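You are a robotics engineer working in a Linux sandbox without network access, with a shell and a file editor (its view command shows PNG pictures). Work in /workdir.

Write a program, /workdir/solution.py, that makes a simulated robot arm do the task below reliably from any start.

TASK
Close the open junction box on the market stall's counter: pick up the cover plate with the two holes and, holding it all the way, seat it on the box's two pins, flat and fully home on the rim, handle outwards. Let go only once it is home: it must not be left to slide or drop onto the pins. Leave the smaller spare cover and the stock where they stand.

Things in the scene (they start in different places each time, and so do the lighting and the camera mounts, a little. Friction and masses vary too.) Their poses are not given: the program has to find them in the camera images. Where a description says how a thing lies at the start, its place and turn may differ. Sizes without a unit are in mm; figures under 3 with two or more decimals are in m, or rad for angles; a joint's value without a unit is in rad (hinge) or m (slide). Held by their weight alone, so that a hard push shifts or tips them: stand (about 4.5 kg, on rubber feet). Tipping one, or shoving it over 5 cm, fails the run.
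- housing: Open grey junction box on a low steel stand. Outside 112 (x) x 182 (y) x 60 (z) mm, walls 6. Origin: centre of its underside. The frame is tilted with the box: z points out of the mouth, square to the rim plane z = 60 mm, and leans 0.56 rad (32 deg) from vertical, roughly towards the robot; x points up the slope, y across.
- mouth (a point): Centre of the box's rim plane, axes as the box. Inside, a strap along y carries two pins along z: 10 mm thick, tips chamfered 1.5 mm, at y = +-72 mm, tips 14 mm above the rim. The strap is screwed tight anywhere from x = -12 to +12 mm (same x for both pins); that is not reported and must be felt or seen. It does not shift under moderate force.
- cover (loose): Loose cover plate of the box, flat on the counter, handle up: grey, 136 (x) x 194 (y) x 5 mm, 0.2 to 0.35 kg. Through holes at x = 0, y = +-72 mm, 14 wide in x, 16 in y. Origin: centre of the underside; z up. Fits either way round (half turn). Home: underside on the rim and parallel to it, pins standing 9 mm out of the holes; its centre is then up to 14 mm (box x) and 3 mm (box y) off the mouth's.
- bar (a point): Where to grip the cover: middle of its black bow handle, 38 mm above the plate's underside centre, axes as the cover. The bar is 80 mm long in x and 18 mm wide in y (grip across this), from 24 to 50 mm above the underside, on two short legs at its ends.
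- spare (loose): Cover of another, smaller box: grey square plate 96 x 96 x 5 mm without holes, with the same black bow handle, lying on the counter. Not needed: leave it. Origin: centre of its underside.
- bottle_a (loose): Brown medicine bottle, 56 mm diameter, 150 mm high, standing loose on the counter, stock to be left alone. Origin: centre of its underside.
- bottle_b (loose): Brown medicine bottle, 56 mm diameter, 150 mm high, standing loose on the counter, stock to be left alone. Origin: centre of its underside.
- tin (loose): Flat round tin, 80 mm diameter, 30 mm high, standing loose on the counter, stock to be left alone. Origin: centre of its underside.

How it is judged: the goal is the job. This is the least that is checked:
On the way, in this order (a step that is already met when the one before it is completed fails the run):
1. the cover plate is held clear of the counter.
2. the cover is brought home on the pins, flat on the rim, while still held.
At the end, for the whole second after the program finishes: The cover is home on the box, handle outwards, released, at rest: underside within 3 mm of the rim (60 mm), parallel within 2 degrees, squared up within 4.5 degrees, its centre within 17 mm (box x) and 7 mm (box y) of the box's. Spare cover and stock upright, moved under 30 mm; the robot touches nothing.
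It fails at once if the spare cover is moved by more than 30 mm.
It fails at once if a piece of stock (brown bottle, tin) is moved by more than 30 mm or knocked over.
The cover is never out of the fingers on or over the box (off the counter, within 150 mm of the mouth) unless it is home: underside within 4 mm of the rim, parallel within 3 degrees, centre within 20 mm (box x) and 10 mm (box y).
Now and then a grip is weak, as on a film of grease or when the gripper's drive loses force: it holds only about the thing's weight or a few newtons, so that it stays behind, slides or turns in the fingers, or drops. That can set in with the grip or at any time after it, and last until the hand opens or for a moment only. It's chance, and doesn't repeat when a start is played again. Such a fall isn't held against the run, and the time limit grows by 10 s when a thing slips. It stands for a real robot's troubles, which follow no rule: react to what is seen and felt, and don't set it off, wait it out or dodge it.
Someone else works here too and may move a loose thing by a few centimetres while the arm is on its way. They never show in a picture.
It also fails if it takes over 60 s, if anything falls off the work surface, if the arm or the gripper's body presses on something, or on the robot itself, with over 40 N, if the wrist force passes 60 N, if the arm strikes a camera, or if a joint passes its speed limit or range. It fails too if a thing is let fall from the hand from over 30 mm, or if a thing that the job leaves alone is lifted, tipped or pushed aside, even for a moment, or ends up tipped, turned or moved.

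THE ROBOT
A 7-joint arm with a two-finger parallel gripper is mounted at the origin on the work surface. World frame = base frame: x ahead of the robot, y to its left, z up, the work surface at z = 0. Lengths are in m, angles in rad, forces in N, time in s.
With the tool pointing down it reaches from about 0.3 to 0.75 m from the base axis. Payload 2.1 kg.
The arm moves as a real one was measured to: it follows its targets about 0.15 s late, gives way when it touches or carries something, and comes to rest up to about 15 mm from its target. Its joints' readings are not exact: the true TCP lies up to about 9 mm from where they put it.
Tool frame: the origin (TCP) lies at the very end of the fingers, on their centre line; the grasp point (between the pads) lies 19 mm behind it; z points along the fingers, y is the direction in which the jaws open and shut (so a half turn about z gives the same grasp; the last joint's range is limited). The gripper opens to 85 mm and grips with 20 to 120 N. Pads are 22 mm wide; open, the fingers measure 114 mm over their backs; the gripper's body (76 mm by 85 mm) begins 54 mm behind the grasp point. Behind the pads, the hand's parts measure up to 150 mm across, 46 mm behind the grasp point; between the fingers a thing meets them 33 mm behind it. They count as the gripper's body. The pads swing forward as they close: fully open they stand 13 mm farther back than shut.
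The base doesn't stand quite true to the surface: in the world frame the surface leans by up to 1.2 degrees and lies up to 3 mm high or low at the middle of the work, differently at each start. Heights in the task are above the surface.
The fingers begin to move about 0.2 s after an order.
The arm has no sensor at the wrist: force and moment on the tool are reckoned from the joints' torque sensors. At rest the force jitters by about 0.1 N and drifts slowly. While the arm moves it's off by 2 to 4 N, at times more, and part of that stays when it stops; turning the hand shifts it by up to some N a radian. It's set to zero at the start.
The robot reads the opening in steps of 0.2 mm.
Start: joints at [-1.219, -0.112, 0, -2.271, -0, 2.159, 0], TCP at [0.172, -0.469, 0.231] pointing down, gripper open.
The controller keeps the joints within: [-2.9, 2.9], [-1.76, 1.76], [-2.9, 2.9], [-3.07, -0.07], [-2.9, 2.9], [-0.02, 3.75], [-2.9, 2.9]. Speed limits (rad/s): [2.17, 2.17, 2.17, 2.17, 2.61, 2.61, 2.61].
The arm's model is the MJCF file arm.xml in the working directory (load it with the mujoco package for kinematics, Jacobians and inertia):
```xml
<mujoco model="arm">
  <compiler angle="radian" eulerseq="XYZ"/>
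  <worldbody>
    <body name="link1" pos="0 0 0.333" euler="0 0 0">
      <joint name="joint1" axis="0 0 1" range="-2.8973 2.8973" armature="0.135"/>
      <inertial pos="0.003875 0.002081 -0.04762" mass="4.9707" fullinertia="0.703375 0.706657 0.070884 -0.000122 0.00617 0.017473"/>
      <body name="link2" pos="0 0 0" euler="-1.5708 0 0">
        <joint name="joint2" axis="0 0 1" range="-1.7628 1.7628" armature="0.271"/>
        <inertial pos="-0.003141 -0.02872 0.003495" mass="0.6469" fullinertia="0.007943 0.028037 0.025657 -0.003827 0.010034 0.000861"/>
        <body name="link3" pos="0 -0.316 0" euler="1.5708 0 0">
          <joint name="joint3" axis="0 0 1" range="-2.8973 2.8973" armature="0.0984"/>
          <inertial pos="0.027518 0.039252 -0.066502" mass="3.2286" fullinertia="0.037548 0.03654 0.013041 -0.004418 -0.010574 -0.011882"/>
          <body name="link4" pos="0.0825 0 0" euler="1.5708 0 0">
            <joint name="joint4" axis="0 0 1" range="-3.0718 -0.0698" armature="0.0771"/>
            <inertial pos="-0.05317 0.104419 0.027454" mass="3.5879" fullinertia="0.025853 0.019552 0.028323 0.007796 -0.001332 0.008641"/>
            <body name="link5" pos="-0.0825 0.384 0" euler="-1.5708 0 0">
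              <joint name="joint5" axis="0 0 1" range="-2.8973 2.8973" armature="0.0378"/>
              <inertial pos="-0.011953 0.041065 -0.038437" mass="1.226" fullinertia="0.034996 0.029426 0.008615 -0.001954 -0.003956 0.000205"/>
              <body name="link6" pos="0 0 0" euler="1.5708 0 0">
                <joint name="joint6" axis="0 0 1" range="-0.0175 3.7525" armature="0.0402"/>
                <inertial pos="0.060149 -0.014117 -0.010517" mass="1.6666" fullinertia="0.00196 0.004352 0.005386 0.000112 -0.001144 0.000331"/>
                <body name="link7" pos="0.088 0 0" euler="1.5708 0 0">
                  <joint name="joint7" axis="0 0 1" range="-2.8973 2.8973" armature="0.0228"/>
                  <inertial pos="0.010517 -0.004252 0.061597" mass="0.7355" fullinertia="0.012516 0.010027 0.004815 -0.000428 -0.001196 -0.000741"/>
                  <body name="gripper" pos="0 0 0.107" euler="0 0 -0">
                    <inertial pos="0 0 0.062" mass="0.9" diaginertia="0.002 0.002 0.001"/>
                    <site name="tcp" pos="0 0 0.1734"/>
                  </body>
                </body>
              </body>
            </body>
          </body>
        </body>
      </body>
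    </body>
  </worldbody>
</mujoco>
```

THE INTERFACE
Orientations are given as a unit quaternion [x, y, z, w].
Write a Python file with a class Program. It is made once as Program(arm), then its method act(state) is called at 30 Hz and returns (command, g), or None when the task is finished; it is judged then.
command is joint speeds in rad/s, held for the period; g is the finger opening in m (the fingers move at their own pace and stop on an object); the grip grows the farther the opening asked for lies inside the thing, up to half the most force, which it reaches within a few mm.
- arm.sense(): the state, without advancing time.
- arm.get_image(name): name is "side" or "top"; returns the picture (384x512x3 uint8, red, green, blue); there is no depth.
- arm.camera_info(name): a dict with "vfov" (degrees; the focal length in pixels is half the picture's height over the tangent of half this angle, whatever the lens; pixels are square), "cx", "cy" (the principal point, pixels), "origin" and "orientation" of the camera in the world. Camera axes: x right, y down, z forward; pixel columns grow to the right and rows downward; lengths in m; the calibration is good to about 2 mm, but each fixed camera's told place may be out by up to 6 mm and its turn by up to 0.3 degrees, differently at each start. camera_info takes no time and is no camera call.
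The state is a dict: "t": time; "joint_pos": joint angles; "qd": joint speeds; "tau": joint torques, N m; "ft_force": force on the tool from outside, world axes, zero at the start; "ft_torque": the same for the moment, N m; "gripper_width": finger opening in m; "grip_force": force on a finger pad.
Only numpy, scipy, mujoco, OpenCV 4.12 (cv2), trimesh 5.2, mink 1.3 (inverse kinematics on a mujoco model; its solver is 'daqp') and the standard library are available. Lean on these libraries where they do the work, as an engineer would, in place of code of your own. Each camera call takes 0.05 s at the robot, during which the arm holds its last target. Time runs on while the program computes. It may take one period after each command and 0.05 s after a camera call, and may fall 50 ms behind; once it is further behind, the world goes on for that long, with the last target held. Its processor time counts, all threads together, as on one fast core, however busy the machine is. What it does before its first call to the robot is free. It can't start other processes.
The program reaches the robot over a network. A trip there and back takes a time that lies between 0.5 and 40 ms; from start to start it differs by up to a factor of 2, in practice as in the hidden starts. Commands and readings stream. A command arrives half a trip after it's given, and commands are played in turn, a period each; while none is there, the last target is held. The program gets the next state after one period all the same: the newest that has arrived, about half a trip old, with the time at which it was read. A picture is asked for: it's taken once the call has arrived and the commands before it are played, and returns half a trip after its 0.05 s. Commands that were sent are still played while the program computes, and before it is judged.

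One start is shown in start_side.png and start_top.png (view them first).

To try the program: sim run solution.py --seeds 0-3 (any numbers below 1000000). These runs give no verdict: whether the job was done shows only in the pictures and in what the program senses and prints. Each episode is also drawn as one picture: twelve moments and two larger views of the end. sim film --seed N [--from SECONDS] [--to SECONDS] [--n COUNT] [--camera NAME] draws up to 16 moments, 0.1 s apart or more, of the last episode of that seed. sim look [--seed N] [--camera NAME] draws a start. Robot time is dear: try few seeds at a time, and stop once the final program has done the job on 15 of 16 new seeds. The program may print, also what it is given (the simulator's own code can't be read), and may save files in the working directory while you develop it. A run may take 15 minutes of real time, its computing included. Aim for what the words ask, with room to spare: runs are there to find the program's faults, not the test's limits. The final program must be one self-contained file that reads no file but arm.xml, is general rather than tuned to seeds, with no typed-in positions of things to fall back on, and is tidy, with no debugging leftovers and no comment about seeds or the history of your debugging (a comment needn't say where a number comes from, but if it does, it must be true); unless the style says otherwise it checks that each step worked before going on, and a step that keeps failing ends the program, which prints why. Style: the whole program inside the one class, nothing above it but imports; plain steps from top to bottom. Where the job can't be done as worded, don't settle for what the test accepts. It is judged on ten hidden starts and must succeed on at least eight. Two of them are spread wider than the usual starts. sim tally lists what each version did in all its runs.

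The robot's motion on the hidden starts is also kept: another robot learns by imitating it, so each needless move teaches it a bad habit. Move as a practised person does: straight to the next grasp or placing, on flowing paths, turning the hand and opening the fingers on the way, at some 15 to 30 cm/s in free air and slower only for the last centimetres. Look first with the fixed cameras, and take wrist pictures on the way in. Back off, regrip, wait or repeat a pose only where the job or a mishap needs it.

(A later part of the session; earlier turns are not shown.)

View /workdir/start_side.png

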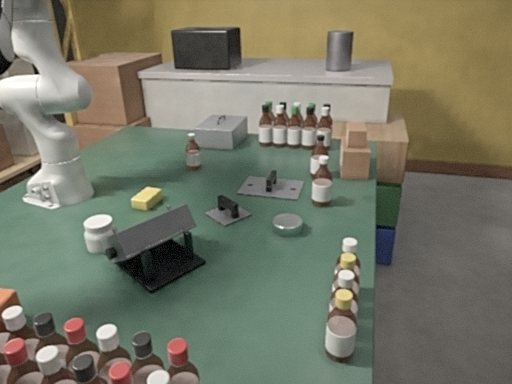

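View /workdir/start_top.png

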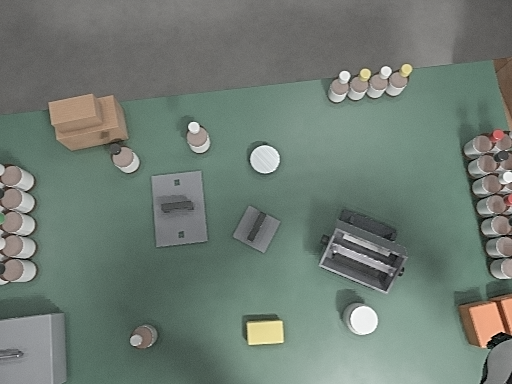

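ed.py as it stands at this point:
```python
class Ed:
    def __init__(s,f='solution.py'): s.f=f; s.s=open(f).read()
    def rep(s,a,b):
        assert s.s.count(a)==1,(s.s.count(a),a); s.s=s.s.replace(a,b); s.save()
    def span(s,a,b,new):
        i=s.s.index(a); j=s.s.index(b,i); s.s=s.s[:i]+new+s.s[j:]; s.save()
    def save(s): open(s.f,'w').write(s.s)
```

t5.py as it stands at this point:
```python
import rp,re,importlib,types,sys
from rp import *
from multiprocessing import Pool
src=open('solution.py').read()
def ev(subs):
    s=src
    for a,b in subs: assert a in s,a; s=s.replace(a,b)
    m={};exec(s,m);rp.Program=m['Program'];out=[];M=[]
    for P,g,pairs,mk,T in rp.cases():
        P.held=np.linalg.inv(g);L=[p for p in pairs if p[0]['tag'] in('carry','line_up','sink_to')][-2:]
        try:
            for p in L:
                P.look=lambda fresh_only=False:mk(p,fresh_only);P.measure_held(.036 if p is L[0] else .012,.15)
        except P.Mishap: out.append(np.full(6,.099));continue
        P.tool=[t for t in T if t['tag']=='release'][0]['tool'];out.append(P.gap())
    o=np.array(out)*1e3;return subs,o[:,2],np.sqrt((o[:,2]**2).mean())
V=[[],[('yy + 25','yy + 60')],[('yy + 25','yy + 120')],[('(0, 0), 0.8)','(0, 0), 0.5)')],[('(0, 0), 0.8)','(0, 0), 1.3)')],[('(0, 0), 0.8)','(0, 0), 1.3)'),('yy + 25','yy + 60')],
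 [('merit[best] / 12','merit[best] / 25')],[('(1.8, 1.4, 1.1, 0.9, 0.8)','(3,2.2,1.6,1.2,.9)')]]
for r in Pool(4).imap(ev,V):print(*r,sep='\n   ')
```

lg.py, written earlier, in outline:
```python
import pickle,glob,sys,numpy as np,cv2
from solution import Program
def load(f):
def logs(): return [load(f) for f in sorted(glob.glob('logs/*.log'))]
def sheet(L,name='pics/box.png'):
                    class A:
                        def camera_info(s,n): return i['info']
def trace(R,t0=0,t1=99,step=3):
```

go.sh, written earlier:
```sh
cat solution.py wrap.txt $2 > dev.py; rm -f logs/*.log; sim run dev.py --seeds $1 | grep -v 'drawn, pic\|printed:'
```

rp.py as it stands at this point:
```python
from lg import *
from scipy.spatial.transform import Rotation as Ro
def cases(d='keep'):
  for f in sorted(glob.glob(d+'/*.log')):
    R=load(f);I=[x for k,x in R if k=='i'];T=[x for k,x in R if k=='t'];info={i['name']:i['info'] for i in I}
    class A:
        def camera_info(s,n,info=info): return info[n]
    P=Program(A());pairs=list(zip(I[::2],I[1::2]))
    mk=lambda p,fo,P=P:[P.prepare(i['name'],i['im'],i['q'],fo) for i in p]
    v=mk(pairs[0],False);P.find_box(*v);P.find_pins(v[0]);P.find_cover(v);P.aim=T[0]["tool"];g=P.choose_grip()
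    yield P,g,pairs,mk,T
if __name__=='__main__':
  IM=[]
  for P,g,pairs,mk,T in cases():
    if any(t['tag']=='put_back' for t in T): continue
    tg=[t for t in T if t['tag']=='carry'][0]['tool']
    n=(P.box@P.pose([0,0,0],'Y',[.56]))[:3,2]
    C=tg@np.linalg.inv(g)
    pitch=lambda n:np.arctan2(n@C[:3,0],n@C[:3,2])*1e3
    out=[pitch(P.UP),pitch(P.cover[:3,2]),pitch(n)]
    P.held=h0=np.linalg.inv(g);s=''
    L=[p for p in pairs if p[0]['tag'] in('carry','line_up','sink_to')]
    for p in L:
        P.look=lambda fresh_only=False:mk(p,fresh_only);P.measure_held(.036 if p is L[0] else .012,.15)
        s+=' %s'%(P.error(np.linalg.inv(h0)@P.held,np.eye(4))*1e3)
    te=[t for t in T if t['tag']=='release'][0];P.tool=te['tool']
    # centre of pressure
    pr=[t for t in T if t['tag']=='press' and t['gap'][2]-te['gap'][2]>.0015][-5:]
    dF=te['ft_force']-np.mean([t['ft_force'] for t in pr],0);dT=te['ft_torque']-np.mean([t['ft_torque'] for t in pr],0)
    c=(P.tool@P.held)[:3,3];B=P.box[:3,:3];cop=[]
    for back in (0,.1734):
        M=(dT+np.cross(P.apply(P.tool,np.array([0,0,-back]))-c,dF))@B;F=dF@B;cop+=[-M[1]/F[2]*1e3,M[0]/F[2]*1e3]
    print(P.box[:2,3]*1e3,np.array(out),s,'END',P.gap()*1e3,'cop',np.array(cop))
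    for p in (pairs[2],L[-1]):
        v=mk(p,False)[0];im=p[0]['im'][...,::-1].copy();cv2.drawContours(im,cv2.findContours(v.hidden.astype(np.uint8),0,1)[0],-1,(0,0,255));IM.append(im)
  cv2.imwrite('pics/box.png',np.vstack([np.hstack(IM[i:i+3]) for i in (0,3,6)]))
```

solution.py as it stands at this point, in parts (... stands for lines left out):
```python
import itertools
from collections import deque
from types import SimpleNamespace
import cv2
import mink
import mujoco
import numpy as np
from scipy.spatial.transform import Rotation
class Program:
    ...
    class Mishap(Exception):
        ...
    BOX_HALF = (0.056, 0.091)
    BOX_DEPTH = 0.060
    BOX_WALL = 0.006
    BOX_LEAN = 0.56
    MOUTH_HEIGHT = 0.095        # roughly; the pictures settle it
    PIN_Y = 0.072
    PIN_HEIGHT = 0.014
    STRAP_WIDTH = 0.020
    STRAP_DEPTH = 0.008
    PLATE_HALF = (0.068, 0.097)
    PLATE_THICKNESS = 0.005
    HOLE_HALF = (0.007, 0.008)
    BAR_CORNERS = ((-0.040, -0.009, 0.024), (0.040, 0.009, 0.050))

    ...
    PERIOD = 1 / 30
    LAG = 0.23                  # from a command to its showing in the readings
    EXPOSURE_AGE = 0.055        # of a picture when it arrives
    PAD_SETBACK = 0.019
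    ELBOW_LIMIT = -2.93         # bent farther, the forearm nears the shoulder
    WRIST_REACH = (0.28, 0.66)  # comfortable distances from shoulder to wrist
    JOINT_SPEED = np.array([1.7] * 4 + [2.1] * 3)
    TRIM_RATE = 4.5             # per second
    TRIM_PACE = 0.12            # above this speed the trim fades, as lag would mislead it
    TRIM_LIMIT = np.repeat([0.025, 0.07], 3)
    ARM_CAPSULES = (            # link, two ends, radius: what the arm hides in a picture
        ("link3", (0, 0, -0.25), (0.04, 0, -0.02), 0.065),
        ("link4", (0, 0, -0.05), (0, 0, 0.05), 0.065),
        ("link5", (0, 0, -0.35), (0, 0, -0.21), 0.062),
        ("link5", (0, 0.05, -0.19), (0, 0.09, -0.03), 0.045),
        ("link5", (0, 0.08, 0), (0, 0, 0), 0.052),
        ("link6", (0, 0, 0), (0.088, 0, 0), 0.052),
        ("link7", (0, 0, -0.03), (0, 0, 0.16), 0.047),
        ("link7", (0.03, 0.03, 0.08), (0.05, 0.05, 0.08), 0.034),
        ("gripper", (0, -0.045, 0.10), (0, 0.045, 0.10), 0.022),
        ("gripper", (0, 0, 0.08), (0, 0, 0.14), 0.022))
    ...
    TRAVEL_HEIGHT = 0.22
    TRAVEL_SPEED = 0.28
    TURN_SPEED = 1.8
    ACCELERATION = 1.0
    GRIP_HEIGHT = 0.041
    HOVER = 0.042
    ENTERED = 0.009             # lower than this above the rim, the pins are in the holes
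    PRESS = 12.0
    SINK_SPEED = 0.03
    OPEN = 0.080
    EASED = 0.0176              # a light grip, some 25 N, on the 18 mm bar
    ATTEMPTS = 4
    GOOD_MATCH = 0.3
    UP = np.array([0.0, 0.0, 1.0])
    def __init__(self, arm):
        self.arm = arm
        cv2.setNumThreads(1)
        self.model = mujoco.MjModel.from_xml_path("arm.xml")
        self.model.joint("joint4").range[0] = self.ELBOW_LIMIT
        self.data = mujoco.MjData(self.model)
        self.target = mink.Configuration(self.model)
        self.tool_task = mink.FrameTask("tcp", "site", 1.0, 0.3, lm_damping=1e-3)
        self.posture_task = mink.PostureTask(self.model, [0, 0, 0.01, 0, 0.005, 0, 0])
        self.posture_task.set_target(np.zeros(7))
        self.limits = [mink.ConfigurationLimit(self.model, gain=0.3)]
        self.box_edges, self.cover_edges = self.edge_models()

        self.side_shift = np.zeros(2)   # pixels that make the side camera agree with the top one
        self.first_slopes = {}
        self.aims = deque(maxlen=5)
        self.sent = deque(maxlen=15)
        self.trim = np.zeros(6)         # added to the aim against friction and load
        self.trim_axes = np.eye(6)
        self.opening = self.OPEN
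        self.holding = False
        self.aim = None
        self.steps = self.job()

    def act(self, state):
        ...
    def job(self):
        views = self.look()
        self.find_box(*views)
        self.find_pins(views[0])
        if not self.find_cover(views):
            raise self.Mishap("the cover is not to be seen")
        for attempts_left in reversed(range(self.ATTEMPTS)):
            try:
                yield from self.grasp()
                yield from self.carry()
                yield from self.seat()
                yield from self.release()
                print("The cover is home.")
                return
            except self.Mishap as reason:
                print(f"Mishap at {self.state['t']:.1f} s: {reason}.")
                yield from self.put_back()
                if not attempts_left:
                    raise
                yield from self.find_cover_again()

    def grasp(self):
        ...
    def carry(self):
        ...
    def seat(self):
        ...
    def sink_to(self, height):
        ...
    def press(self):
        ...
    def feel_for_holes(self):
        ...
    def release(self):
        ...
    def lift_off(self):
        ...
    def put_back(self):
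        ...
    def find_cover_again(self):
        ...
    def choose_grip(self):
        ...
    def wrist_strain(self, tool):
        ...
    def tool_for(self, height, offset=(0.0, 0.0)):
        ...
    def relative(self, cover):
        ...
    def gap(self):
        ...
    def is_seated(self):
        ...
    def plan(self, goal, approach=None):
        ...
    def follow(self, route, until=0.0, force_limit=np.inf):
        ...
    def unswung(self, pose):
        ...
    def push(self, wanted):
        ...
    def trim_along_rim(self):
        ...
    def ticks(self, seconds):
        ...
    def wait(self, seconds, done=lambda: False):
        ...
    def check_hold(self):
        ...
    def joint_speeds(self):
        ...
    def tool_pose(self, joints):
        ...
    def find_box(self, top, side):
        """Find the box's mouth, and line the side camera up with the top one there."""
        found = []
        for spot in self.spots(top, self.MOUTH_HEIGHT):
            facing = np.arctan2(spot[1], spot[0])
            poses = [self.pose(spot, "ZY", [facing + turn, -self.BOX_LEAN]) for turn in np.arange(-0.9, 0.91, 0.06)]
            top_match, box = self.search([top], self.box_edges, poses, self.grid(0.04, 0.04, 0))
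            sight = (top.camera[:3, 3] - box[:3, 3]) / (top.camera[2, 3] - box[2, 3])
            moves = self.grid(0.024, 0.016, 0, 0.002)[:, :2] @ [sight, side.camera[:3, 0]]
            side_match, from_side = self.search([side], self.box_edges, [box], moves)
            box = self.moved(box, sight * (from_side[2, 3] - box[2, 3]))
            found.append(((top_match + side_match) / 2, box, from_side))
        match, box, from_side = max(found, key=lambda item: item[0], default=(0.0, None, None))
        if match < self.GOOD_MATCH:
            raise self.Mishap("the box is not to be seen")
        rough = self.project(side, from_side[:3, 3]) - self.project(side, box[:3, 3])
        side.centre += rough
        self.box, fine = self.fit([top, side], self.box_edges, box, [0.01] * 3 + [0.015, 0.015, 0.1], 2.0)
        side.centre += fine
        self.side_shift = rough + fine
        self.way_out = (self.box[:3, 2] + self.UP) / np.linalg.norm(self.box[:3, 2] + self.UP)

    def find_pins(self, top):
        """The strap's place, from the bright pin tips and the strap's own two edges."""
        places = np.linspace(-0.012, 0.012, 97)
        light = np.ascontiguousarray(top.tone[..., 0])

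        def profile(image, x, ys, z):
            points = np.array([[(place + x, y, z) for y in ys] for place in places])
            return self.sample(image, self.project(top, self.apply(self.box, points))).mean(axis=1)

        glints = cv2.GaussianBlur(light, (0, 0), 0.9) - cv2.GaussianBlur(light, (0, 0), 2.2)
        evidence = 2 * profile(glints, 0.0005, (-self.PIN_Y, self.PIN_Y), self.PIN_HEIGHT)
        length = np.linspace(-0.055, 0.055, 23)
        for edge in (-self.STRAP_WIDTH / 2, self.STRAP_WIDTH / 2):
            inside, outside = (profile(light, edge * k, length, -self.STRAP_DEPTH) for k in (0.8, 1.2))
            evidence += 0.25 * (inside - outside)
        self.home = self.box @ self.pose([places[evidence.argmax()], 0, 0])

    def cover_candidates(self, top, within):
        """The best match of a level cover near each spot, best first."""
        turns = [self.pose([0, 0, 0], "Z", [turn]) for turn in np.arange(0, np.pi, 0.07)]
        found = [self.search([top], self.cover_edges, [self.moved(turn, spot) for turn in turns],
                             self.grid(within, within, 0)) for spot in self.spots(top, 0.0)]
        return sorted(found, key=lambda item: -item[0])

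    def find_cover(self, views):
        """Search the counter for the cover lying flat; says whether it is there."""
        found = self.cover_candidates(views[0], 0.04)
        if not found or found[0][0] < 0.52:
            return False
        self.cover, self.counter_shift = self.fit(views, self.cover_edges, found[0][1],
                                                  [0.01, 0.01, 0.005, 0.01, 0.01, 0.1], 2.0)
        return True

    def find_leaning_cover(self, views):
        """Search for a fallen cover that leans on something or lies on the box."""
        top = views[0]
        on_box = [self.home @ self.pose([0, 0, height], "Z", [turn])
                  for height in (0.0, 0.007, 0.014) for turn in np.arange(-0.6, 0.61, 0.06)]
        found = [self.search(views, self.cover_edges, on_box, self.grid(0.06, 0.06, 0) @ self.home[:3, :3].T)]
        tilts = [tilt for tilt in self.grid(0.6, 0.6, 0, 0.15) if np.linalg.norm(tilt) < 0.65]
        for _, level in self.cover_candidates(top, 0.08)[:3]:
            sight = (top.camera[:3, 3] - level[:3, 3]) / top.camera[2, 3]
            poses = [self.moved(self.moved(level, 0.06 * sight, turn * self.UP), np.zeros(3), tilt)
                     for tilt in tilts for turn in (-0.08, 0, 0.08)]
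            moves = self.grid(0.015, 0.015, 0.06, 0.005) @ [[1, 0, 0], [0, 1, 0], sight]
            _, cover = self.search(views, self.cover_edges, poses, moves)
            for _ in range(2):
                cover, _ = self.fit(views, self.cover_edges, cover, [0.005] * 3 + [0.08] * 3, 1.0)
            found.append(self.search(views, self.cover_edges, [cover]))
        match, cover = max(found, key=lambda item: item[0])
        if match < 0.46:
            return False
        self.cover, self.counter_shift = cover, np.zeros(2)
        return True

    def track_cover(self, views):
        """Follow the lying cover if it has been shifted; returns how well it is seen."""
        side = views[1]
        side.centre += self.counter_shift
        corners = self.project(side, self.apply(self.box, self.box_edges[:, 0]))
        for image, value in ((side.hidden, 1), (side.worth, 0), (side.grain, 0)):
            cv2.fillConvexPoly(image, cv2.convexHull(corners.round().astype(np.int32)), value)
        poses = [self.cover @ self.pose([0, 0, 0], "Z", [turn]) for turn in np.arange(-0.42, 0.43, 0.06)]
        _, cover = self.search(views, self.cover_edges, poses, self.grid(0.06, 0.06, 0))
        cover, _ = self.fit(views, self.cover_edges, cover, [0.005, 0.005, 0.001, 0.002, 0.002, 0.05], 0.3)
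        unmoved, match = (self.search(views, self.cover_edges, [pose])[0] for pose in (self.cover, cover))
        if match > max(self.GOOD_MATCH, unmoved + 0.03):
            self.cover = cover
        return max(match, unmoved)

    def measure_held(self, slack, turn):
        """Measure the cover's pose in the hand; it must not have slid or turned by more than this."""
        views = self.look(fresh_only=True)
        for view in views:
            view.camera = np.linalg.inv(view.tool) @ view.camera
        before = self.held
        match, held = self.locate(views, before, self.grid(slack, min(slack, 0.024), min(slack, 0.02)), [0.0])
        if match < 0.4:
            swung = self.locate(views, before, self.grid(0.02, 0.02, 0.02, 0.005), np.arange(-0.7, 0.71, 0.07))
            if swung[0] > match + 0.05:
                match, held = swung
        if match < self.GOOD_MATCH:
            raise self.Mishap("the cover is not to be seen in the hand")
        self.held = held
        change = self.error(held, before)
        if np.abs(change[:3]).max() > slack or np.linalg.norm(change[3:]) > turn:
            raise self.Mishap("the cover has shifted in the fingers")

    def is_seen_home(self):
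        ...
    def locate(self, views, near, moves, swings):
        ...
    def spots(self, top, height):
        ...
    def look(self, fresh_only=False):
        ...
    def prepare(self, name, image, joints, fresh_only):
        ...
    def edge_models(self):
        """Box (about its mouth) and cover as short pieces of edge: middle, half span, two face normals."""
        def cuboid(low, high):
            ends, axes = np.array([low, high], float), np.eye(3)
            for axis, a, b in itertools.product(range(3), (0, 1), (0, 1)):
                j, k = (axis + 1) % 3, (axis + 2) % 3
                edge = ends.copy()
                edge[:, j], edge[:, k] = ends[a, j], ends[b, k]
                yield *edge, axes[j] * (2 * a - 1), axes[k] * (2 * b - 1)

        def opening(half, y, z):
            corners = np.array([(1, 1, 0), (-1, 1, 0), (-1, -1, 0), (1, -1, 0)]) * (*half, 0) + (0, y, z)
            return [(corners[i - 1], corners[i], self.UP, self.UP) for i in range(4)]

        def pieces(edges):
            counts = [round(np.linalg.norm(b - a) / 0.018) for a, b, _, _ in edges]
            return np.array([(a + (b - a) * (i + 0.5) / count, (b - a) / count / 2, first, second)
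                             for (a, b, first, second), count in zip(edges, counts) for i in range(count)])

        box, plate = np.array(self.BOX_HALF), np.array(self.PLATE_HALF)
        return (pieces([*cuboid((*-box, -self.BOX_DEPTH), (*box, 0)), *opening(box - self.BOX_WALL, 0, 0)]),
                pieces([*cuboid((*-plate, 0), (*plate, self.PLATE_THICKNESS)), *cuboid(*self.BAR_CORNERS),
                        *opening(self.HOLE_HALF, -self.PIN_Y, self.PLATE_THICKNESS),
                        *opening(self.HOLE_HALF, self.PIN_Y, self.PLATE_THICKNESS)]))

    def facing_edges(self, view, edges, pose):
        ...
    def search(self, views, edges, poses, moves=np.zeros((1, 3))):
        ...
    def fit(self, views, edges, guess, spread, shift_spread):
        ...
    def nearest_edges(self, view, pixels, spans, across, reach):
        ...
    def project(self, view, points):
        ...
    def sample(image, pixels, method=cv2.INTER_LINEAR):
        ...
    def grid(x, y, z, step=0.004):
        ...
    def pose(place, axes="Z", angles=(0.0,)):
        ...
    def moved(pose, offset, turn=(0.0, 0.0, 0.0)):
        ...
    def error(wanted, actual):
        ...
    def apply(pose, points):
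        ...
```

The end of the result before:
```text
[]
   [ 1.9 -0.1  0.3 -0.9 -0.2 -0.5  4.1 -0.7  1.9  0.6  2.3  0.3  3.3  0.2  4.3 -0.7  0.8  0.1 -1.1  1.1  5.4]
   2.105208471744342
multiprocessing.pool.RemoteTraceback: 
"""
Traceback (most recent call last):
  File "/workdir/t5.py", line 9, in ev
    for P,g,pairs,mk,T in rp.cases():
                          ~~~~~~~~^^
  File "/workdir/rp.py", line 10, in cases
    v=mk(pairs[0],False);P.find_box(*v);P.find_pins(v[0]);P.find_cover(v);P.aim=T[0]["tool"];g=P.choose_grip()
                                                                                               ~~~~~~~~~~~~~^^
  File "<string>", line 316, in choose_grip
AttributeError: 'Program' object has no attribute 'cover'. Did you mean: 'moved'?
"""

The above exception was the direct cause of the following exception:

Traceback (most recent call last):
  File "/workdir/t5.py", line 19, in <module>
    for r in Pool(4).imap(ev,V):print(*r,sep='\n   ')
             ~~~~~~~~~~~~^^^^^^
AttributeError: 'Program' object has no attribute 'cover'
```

```bash
cd /workdir; python - <<'E'
from ed import Ed
e=Ed()
e.rep('def find_cover(self, views):','def find_cover(self, views, least_match=0.52):')
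e.rep('found[0][0] < 0.52','found[0][0] < least_match')
e.rep('        if not self.find_cover(views):\n','        if not self.find_cover(views, least_match=0.4):\n')
e.rep('''        found = self.cover_candidates(views[0], 0.04)
''','''        found = [(match, cover) for match, cover in self.cover_candidates(views[0], 0.04)
                 if np.linalg.norm((cover - self.box)[:2, 3]) > 0.1]
''')
e.rep('''self.pose([places[evidence.argmax()], 0, 0])''','''self.pose([np.clip(places[evidence.argmax()] - self.GLINT_OFFSET, -0.012, 0.012), 0, 0])''')
e.rep('np.linspace(-0.012, 0.012, 97)','np.linspace(-0.014, 0.014, 113) + self.GLINT_OFFSET')
e.rep('    STRAP_WIDTH','    GLINT_OFFSET = 0.0012       # lit from above, pins and strap seem this much farther up the slope\n    STRAP_WIDTH')
E
sed -i 's/P.find_cover(v);/P.find_cover(v,.3);/' rp.py; OMP_NUM_THREADS=1 python t5.py
```

```text
[]
   [ 1.9 -0.1  0.3 -0.9 -0.2 -0.5  4.1 -0.7  1.9  0.6  2.3  0.3  3.3  0.2  4.3 -0.7  0.8  0.1 -1.1  1.1  5.4]
   2.1052084717443402
[('yy + 25', 'yy + 60')]
   [ 1.9  2.1  0.3 -0.9 -0.1 -0.5  4.1 -1.   1.9  0.6 99.   0.4  3.3  0.1  4.3 -0.7  0.8  0.1  0.3  1.1  4.9]
   21.69931283756154
[('yy + 25', 'yy + 120')]
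   [ 1.9 99.  99.  -0.7 -0.1 -0.5  4.1 -1.2  1.9  0.6 99.  99.   3.3 99.  99.  -0.7  1.   5.1  0.8  1.1  5.2]
   52.95986140404197
[('(0, 0), 0.8)', '(0, 0), 0.5)')]
   [ 1.8 -0.   0.3 -0.9 -0.2  1.2  4.  -0.7  0.7  0.6  2.2 -0.  -0.   0.2  4.3 -0.7  1.1 -0.5 -1.2  1.1  4.9]
   1.8926389268240384
[('(0, 0), 0.8)', '(0, 0), 1.3)')]
   [ 1.6  1.9  1.  -0.9 -0.2  0.1  4.1 -0.8  1.9  0.6  2.4  0.3  0.1  0.2  4.2 -0.7  1.2  2.9 -0.8  0.9  5.3]
   2.1026220922073233
[('(0, 0), 0.8)', '(0, 0), 1.3)'), ('yy + 25', 'yy + 60')]
   [ 1.9 99.  99.  -0.7 -0.2  0.1  4.1 -0.8  1.9  0.6 99.   0.3  1.8 99.  99.  -0.7  1.2  2.9 -0.9  1.2  5.3]
   48.34145499136806
[('merit[best] / 12', 'merit[best] / 25')]
   [ 1.7 -0.2  0.3 -0.2 -0.1 -0.7  4.3 -0.4  2.   0.7  2.2  1.   0.2 -0.7  4.9  0.1  1.   0.3  0.6  0.9  4.4]
   1.9329894522944957
[('(1.8, 1.4, 1.1, 0.9, 0.8)', '(3,2.2,1.6,1.2,.9)')]
   [ 1.6  0.8  0.3 -0.7 -0.1 -0.6  4.3 -0.2  0.2  1.2  1.9  0.6  2.1  0.5  5.4 -0.5  1.2  3.8  0.7  1.1  6.1]
   2.356258209899552
```

```bash
cd /workdir; python - <<'E'
from ed import Ed
e=Ed()
e.rep('''        if match < self.GOOD_MATCH:
            raise self.Mishap("the cover is not to be seen in the hand")''','''        if match < 0.24:
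            raise self.Mishap("the cover is not to be seen in the hand")''')
E
cat > x3.txt <<'E'
_R=Program
class Program(_R):
    n=0
    def act(s,st):
        r=super().act(st)
        if r and s.holding and s.n<6:
            k=int(round(s.box[0,3]*100)); g=s.gap()
            go={41:g[2]<.03 and abs(g[1])<.02, 56:abs(g[1])<.06 and g[2]<.125, 45:abs(g[1])<.02 and g[2]<.075, 54:s.tool[1,3]<.2}[k]
            if go or s.n: s.n+=1; return r[0],(.0182 if k==41 else .0184)
        return r
E
sh go.sh 6,16,17,10 x3.txt; ls -t pics | head -4
```

```text
seed 6: ran (16.74 s, 3.52 s of it while the program computed)
  peaks (forces smoothed over 0.04 s; joint_speed as a share of its limit): {'wrist_N': 6.24, 'joint_speed': 0.43}
    box [ 406.3 -235.5  101.6] pin -6.2
    cover [503.8 122.1   3.4] pitch 0.35
      3.27 track 0.60 [0. 0. 0. 0. 0. 0.]
    0.00-4.82 grasp 
      6.62 locate 0.56 1 [ 0.4 -0.5 -2.9 -7.9 -4.8  7.7] 
    4.82-7.42 carry [-2.2  2.3 62.2  1.7 -2.5  7.6] grip 60
    7.42-7.55 sink_to [-5.5  2.6 48.7  0.1  0.7 12.8] grip 60
      7.55 locate 0.45 1 [ 1.5  0.4  2.1  3.   8.3 -0.8] 
    7.55-8.56 sink_to [ 0.6 -0.2 20.6 -3.2 -3.2 -4.2] grip 0
    Mishap at 8.8 s: the cover slipped out of the fingers.
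    8.76-9.46 put_back 
      9.46 track 0.03 [0. 0. 0. 0. 0. 0.]
      home? False [15.5 11.6 14.5 14.2 11.  18.3]
    Stopped: the cover is not to be seen lying handle up.
seed 16: ran (30.12 s, 3.88 s of it while the program computed)
  peaks (forces smoothed over 0.04 s; joint_speed as a share of its limit): {'wrist_N': 6.51, 'joint_speed': 0.42}; upsets: ['cover was moved 20 mm at 3.6 s']
    box [ 564.2 -311.3  104.7] pin 9.5
    cover [478.2 387.8  -4.3] pitch 0.21
      4.15 track 0.62 [19.6 -4.  -0.  -0.1  0.6  1.7]
    0.00-5.88 grasp 
    Mishap at 6.5 s: the cover slipped out of the fingers.
    6.55-7.25 put_back 
      7.25 track 0.63 [  8.2   9.   -0.1  -0.1   0.4 -11.9]
    7.25-7.25 find_cover_again 
    cover [506.  392.8  -4.4] pitch 0.21
      7.88 track 0.62 [0. 0. 0. 0. 0. 0.]
    7.25-9.37 grasp 
      12.30 locate 0.59 1 [-9.1 -2.6  3.1 13.4 -1.6 -9. ] 
    Mishap at 13.1 s: the cover slipped out of the fingers.
    13.07-13.77 put_back 
      13.77 track 0.07 [0. 0. 0. 0. 0. 0.]
      home? False [ 9.8  8.4  8.4  8.3 11.  11.1]
    13.77-16.91 find_cover_again 
    cover [ 376.9 -250.3   47.9] pitch 0.21
      21.31 track 0.60 [0. 0. 0. 0. 0. 0.]
    Mishap at 23.5 s: no firm grip on the bar.
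    23.52-24.99 put_back 
      24.99 track 0.56 [0. 0. 0. 0. 0. 0.]
    24.99-24.99 find_cover_again 
    cover [ 376.9 -250.3   47.9] pitch 0.21
    Mishap at 27.3 s: no firm grip on the bar.
    27.34-28.81 put_back 
    Stopped: no firm grip on the bar.
seed 17: ran (24.62 s, 0.95 s of it while the program computed)
  peaks (forces smoothed over 0.04 s; joint_speed as a share of its limit): {'wrist_N': 12.79, 'joint_speed': 0.61}
    box [ 449.2 -351.1   87.7] pin -5.5
    cover [497.6 101.5  -1.2] pitch 0.21
      3.19 track 0.58 [0. 0. 0. 0. 0. 0.]
    0.00-4.73 grasp 
    Mishap at 5.3 s: the cover slipped out of the fingers.
    5.33-6.03 put_back 
      6.03 track 0.56 [ 6.6 12.6 -0.2 -0.8 -0.1  6.5]
    6.03-6.03 find_cover_again 
    cover [504.1 114.1  -1.3] pitch 0.21
    6.03-7.97 grasp 
      10.17 locate 0.60 1 [-1.8  6.   4.2  9.4 13.2 -8.8] 
    7.97-10.93 carry [-3.4  7.9 58.5  7.2 10.4 -9.6] grip 59
    10.93-11.03 sink_to [-2.4  8.7 47.4  7.5 10.1 -6.3] grip 59
      11.03 locate 0.51 1 [ -7.8  -3.  -15.3   3.5  11.1   4.4] 
    Mishap at 11.0 s: the cover has shifted in the fingers.
    Mishap at 11.5 s: the cover slipped out of the fingers.
    11.03-12.18 put_back 
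      12.18 track 0.08 [0. 0. 0. 0. 0. 0.]
      home? False [4.8 2.5 5.3 3.5 2.1 4.3]
    12.18-14.84 find_cover_again 
    cover [ 320.8 -308.5   -7.7] pitch 0.21
      16.36 track 0.52 [ 0.2 -1.4 -3.3  0.2  0.   3.3]
    14.84-17.89 grasp 
      18.89 locate 0.48 1 [ 0.3  7.2  1.6  5.4  7.4 -1.9] 
    17.89-19.70 carry [-8.   1.8 56.1  7.1 19.2 -1.4] grip 59
    19.70-19.83 sink_to [-4.2  0.2 48.9  5.7  9.7 -0.9] grip 59
      19.83 locate 0.48 1 [-3.5 -2.   2.9 -7.7 -3.1 -4. ] 
    19.83-20.77 sink_to [ 0.1  0.2 20.8  0.4  0.5  0.4] grip 59
    20.77-21.67 press [ 0.1  0.1  1.4  1.8 -4.4 -0.6] grip 25
      home? True [45.4 27.8 33.2 32.6 37.3 37. ]
      home? True [46.8 26.  30.5 32.4 34.5 36.9]
    21.67-23.18 release 
    The cover is home.
seed 10: ran (35.37 s, 2.0 s of it while the program computed)
  peaks (forces smoothed over 0.04 s; joint_speed as a share of its limit): {'wrist_N': 27.14, 'joint_speed': 0.38}
    box [ 538.5 -255.9   96.3] pin -6.8
    cover [504.  322.9   2.6] pitch 0.21
      3.98 track 0.59 [0. 0. 0. 0. 0. 0.]
    0.00-5.48 grasp 
    Mishap at 7.3 s: the cover slipped out of the fingers.
    7.28-7.98 put_back 
      7.98 track 0.11 [0. 0. 0. 0. 0. 0.]
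      home? False [6.7 5.7 4.9 5.9 6.9 5.9]
    7.98-11.54 find_cover_again 
    cover [485.7 127.3  -2.3] pitch 0.21
      14.66 track 0.27 [0. 0. 0. 0. 0. 0.]
    Mishap at 15.4 s: the fingers met something.
    15.40-16.23 put_back 
      16.23 track 0.23 [0. 0. 0. 0. 0. 0.]
      home? False [5.7 5.  4.5 5.  6.1 5.4]
    16.23-20.43 find_cover_again 
    cover [488.  129.8  -3.4] pitch 0.21
      23.57 track 0.26 [0. 0. 0. 0. 0. 0.]
    Mishap at 24.3 s: the fingers met something.
    24.30-25.13 put_back 
      25.13 track 0.23 [0. 0. 0. 0. 0. 0.]
      home? False [5.4 5.1 4.5 5.2 5.7 5.4]
    25.13-29.36 find_cover_again 
    cover [490.6 131.   -1.5] pitch 0.21
      32.51 track 0.31 [0. 0. 0. 0. 0. 0.]
    Mishap at 33.2 s: the fingers met something.
    33.22-34.05 put_back 
    Stopped: the fingers met something.
4 run
film_45_17.png
film_45_16.png
film_45_10.png
film_45_6.png
```

```bash
cd /workdir; mkdir -p drops; cp logs/*.log drops/; python - <<'E'
from lg import *
L=logs();trace(pick(L,564.2,-311.3),5.7,6.6,2);print();trace(pick(L,449.2,-351.1),4.6,5.4,2);print()
for R in [load(f) for f in sorted(glob.glob('keep/*.log'))]:
    T=[x for k,x in R if k=='t']
    if abs(T[0]['box'][0,3]-.5935)<.001 and any(t['tag']=='put_back' for t in T): trace(R,5.5,6.5,2)
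rows=[]
for b in ((406.3,-235.5),(564.2,-311.3),(538.5,-255.9)):
    I=[x for k,x in pick(L,*b) if k=='i'];I=[x for x in I if x['tag']=='find_cover_again' and abs(x['q'][0]+1.2)<.1][:2]
    rows.append(np.hstack([cv2.resize(i['im'][120:380,60:460,::-1],None,fx=2,fy=2) for i in I]))
cv2.imwrite('pics/box.png',np.vstack(rows))
E
```

View /workdir/pics/box.png

```text
5.72 grasp   [501.6 381.9  20.8] e [-1.3 -1.2 -2.7] tr [8.1 2.8 2.4] F [-0.4  5.1  1.3] 40.2 0
5.78 grasp   [501.6 381.9  20.9] e [-1.4 -1.2 -2.7] tr [8.1 2.8 2.4] F [1.5 7.1 2.3] 29.6 1
5.85 grasp   [502.4 382.6  21.3] e [-2.1 -1.9 -3.2] tr [8.1 2.8 2.4] F [0.1 6.1 1.1] 19.3 1
5.92 carry   [-340.1  620.9   82.5  730.9  184.4 2542.1] e [-1.1 -3.   0.6] tr [ 5.9  4.8 -2. ] F [-0.4  3.5  6.9] 17.4 61
5.98 carry   [-340.2  620.9   82.5  730.7  184.5 2542.6] e [ 3.1 -3.   7.2] tr [ 5.3  4.2 -2.4] F [-1.5  4.7  3.7] 17.4 60
6.05 carry   [-340.2  620.9   82.5  730.6  184.5 2542.3] e [ 9.5 -3.  17.6] tr [ 4.9  3.8 -2.7] F [-1.6  4.9  3.4] 17.4 60
6.12 carry   [-340.2  620.9   82.5  730.3  184.5 2541.7] e [18.3 -3.1 31.8] tr [ 4.7  3.4 -2.8] F [-1.5  4.7  3.4] 17.4 60
6.18 carry   [-339.9  621.1   82.6  729.8  184.  2540.5] e [28.  -3.2 47.5] tr [ 4.8  3.1 -2.4] F [-4.1  4.6 -1.2] 17.4 60
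6.25 carry   [-338.8  621.9   83.7  728.5  180.8 2538.8] e [36.8 -4.3 62.2] tr [ 5.   2.8 -1.9] F [-5.9  3.7 -3. ] 17.4 59
6.32 carry   [-334.3  624.9   88.2  725.6  168.3 2537.5] e [42.6 -8.1 73.2] tr [ 5.2  2.4 -1.2] F [-7.5  3.7 -3.8] 17.4 59
6.38 carry   [-325.3  628.4   97.8  719.   155.4 2534.8] e [ 44.4 -14.1  78.5] tr [ 5.3  1.9 -0.5] F [-7.2  3.1 -3.1] 17.6 36
6.45 carry   [-312.2  630.7  112.9  708.7  148.4 2530.5] e [ 42.8 -21.   77.4] tr [5.2 1.2 0.1] F [-6.1  4.3 -2. ] 17.6 23
6.52 carry   [-297.3  631.4  132.1  697.2  145.2 2525.1] e [ 39.7 -28.7  70.8] tr [4.7 0.5 0.4] F [-1.8  5.   0.2] 13.9 0
6.58 put_bac [515.7 386.7 112. ] e [-14.8 -23.2  55.4] tr [ 2.9 -1.4  2.5] F [-1.7  8.3 -1.1] 3.1 0

4.63 grasp   [493.8 100.8  25.7] e [-0.3  0.1 -4.5] tr [4.4 2.7 1.6] F [-0.3 -3.9  3.7] 29.6 1
4.70 grasp   [493.8 100.8  25.7] e [-0.4  0.2 -4.4] tr [4.4 2.7 1.6] F [-0.7 -3.6  3.1] 19.3 1
4.77 carry   [-146.   437.4  -13.1  131.3  538.9  477.9] e [-1.5 -0.4 -0.7] tr [ 2.6  4.1 -1.3] F [ 0.7 -2.4 -0.4] 17.2 60
4.83 carry   [-146.1  437.5  -13.2  131.3  539.   477.9] e [ 2.6 -0.3  6. ] tr [ 1.9  3.9 -2. ] F [ 2.6 -2.6  2.9] 17.2 61
4.90 carry   [-146.1  437.5  -13.2  131.3  539.   477.9] e [ 9.1 -0.2 16.4] tr [ 1.4  3.9 -2.5] F [ 2.6 -2.6  2.7] 17.2 61
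4.97 carry   [-146.1  437.5  -13.2  131.3  539.   477.9] e [17.8  0.1 30.6] tr [ 1.2  3.8 -2.7] F [ 1.9 -2.9  2.4] 17.2 61
5.03 carry   [-145.9  437.6  -13.2  131.4  538.7  478. ] e [27.5  0.3 46.5] tr [ 1.2  3.7 -2.4] F [-0.7 -3.  -0.8] 17.6 26
5.10 carry   [-144.1  438.5  -12.7  132.5  535.4  477.8] e [35.6 -0.7 61.7] tr [ 1.3  3.6 -1.9] F [-2.3 -2.3 -0.8] 17.6 24
5.17 carry   [-138.1  441.    -9.6  135.7  525.6  477. ] e [39.7 -4.1 74.4] tr [ 1.4  3.4 -1.1] F [-2.8 -1.1 -2. ] 17.6 20
5.23 carry   [-128.7  443.5   -1.   138.3  518.7  476.6] e [40.6 -9.3 81.1] tr [ 1.3  3.1 -0.3] F [-3.4 -3.1 -2. ] 17.6 13
5.30 carry   [-116.6  445.6   13.8  140.2  515.2  476.8] e [ 38.7 -16.6  81.1] tr [1.1 2.7 0.4] F [-2.3 -1.2 -1.2] 13.7 0
5.37 put_bac [508.3 104.2  87.6] e [-17.3 -13.4  65.8] tr [0.9 2.  1.1] F [-0.2 -0.3  0.8] 2.9 0

5.51 grasp   [612.6 346.   15.1] e [-3.  -1.9  1.3] tr [-0.6  2.7  2.4] F [-1.5 -1.4  0.8] 24.4 0
5.58 carry   [-301.2  555.2   60.9  161.7  562.2  553.3] e [-0.5 -3.2  2.4] tr [-0.5  1.5  3.2] F [ 2.  -2.6  1.5] 17.4 58
5.64 carry   [-300.8  555.2   61.5  161.8  561.6  552.6] e [ 2.2 -3.2  6.4] tr [-0.8  0.7  3.4] F [-1.1 -1.  -0.9] 17.4 58
5.71 carry   [-301.3  554.9   61.2  161.4  562.   552.6] e [ 8.1 -2.8 15.1] tr [-1.   0.2  3.6] F [ 0.2 -0.3  1.1] 17.4 59
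5.78 carry   [-301.3  554.8   61.5  161.4  561.8  552.5] e [15.9 -2.7 26.9] tr [-1.  -0.2  3.9] F [-0.6 -1.3 -0.9] 17.4 59
5.84 carry   [-301.   554.6   62.3  161.5  561.7  552.5] e [25.5 -2.4 41.4] tr [-0.8 -0.5  4.4] F [-1.9 -1.4 -2.6] 17.4 58
5.91 carry   [-299.   555.2   64.5  163.2  559.4  551.8] e [33.8 -2.8 54.8] tr [-0.6 -0.7  4.9] F [-3.5 -2.  -3.4] 17.4 58
5.97 carry   [-293.6  557.7   69.7  168.9  551.7  549.1] e [38.9 -5.7 65.1] tr [-0.5 -1.   5.4] F [-2.2  0.4 -3.7] 17.4 58
6.04 carry   [-284.5  561.6   79.2  177.1  540.7  545.1] e [ 40.6 -10.9  70.7] tr [-0.4 -1.4  6. ] F [-2.6  1.5 -4.7] 17.4 58
6.11 carry   [-273.5  563.7   93.9  182.1  534.5  542.6] e [ 41.  -16.4  70.5] tr [-0.4 -1.9  6.5] F [ 0.5 -0.4 -3.8] 17.4 59
6.17 carry   [-261.8  564.1  112.5  184.   532.5  541.6] e [ 40.9 -22.3  65.3] tr [-0.6 -2.4  6.8] F [-2.  -1.3 -1.2] 17.8 22
6.24 carry   [-250.1  563.   132.7  184.1  532.8  541.1] e [ 41.  -29.4  56.8] tr [-0.7 -2.9  6.9] F [-1.1 -2.1 -1. ] 17.8 14
6.31 carry   [-238.5  560.4  152.4  182.6  533.4  539.9] e [ 41.1 -37.8  46.7] tr [-1.  -3.4  6.8] F [-0.4 -0.8 -0.8] 17.8 6
6.38 put_bac [615.  344.4 147.7] e [ -9.3 -40.4  46.6] tr [-5.9 -1.3  4.7] F [ 1.1 -0.3  0.5] 9.5 0
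6.44 put_bac [614.5 337.7 166.3] e [ -8.8 -33.7  28. ] tr [-6.2 -1.7  4.2] F [-0.1  0.1  0.3] 0.4 0
```

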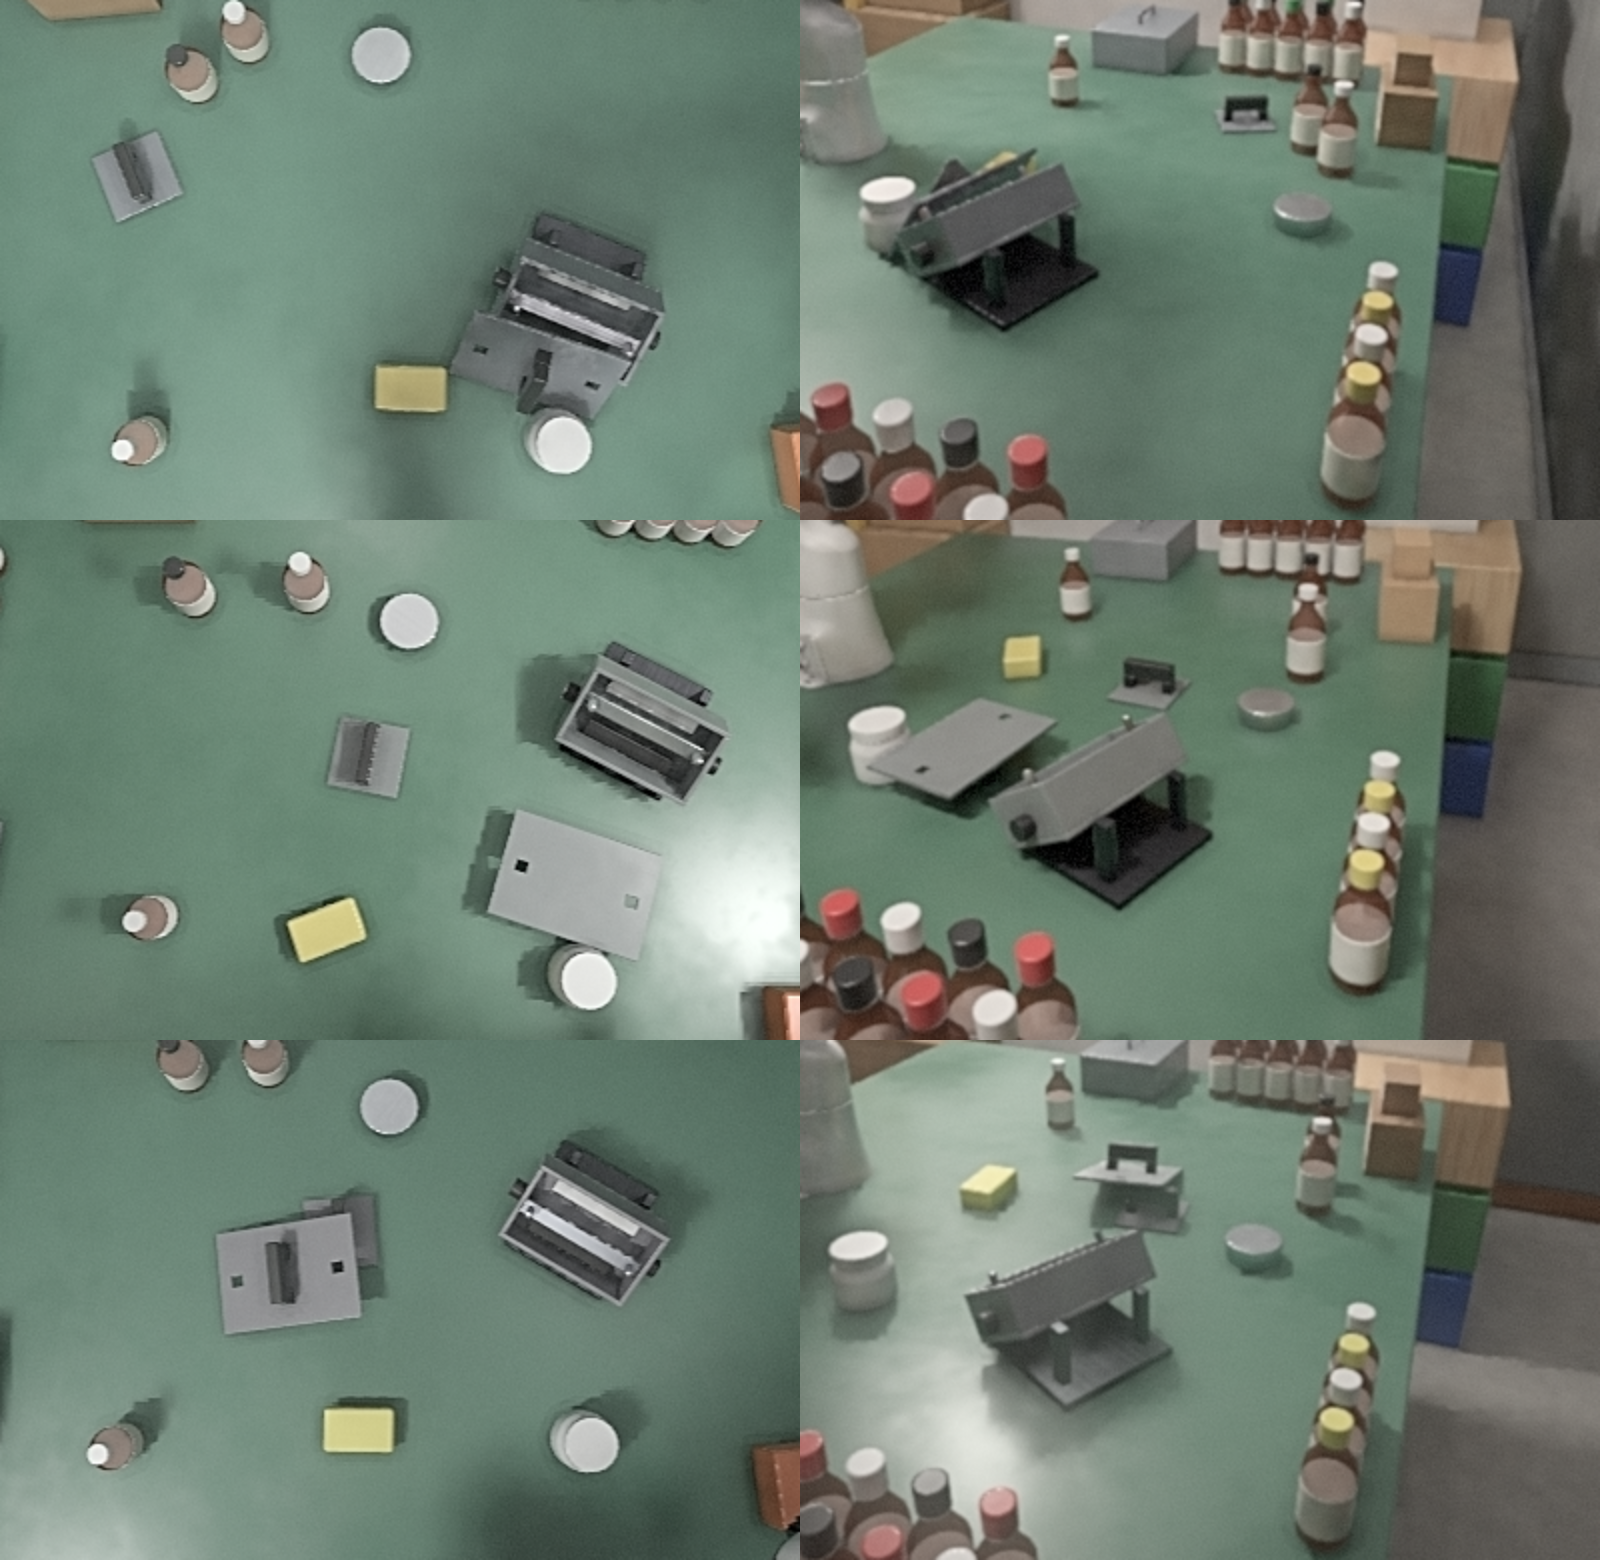

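```bash
cd /workdir; python - <<'E'
from ed import Ed
e=Ed()
e.span('    def find_cover(self','    def find_leaning_cover','''    def find_cover(self, views, least_match=0.45):
        """Search the counter for the cover lying flat; says whether it is there."""
        for _, cover in self.cover_candidates(views[0], 0.04):
            if np.linalg.norm((cover - self.box)[:2, 3]) > 0.1:
                cover, shift = self.fit(views, self.cover_edges, cover, [0.01, 0.01, 0.005, 0.01, 0.01, 0.1], 2.0)
                return self.accept_cover(views, cover, shift, least_match)
        return False

    def accept_cover(self, views, cover, shift, least_match):
        """Take this for the cover's pose if the pictures bear it out, handle included."""
        side = SimpleNamespace(**vars(views[1]))
        side.centre = side.centre + shift
        whole = self.search([views[0], side], self.cover_edges, [cover])[0]
        handle = self.search(views[:1], self.bar_edges, [cover])[0]
        self.acc = whole, handle
        if whole < least_match or handle < 0.15:
            return False
        self.cover, self.counter_shift = cover, shift
        return True

''')
e.span('        match, cover = max(found, key=lambda item: item[0])\n        if match < 0.46','    def track_cover','''        _, cover = max(found, key=lambda item: item[0])
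        return self.accept_cover(views, cover, np.zeros(2), 0.45)

''')
e.rep('least_match=0.4):\n            raise','least_match=0.3):\n            raise')
e.rep('self.box_edges, self.cover_edges = self','self.box_edges, self.cover_edges, self.bar_edges = self')
e.rep('''self.PIN_Y, self.PLATE_THICKNESS)]))''','''self.PIN_Y, self.PLATE_THICKNESS)]),
                pieces([*cuboid(*self.BAR_CORNERS)]))''')
e.rep('"""Box (about its mouth) and cover as','"""Box (about its mouth), cover and bar as')
E
python - <<'E'
from rp import *
for P,g,pairs,mk,T in cases('keep'): print(np.array(P.acc)*100,end=' ')
for P,g,pairs,mk,T in cases('drops'):
    p=[p for p in pairs if p[0]['tag']=='find_cover_again' and abs(p[0]['q'][0]+1.2)<.1][0]
    print('\n',P.box[:2,3]*1e3,P.find_cover(mk(p,False)),np.array(P.acc)*100,P.find_leaning_cover(mk(p,False)),np.array(P.acc)*100,P.cover[:3,3]*1e3,P.cover[:3,2]*100)
E
```

```text
[64.4 46.8] [62.4 54.7] [58.  65.9] [62.5 51.9] [65.1 58.5] [59.3 26.8] [63.6 50.4] [51.4 39.1] [64.6 52.9] [63.9 42.2] [65.  58.6] [57.9 49.1] [57.9 63.4] [53.9 52.9] [44.3 50.9] [57.9 49.1] [63.6 50.4] [44.3 50.9] [63.7 50.6] [61.7 33. ] [67.9 46.7] 
 [ 449.2 -351.1] False [37.  40.2] False [39.5 24.5] [497.6 101.5  -1.2] [ -0.8  -0.8 100. ]

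 [ 406.3 -235.5] False [29.5  4.9] False [36.2 16.1] [503.8 122.1   3.4] [ -0.7   0.1 100. ]

 [ 538.5 -255.9] False [35.9 45.2] True [64.6 56.8] [485.5 122.2  32.4] [-2.2 28.2 95.9]

 [ 564.2 -311.3] False [26.1 -0. ] False [54.5  0.1] [478.2 387.8  -4.3] [ -0.   -0.1 100. ]
```

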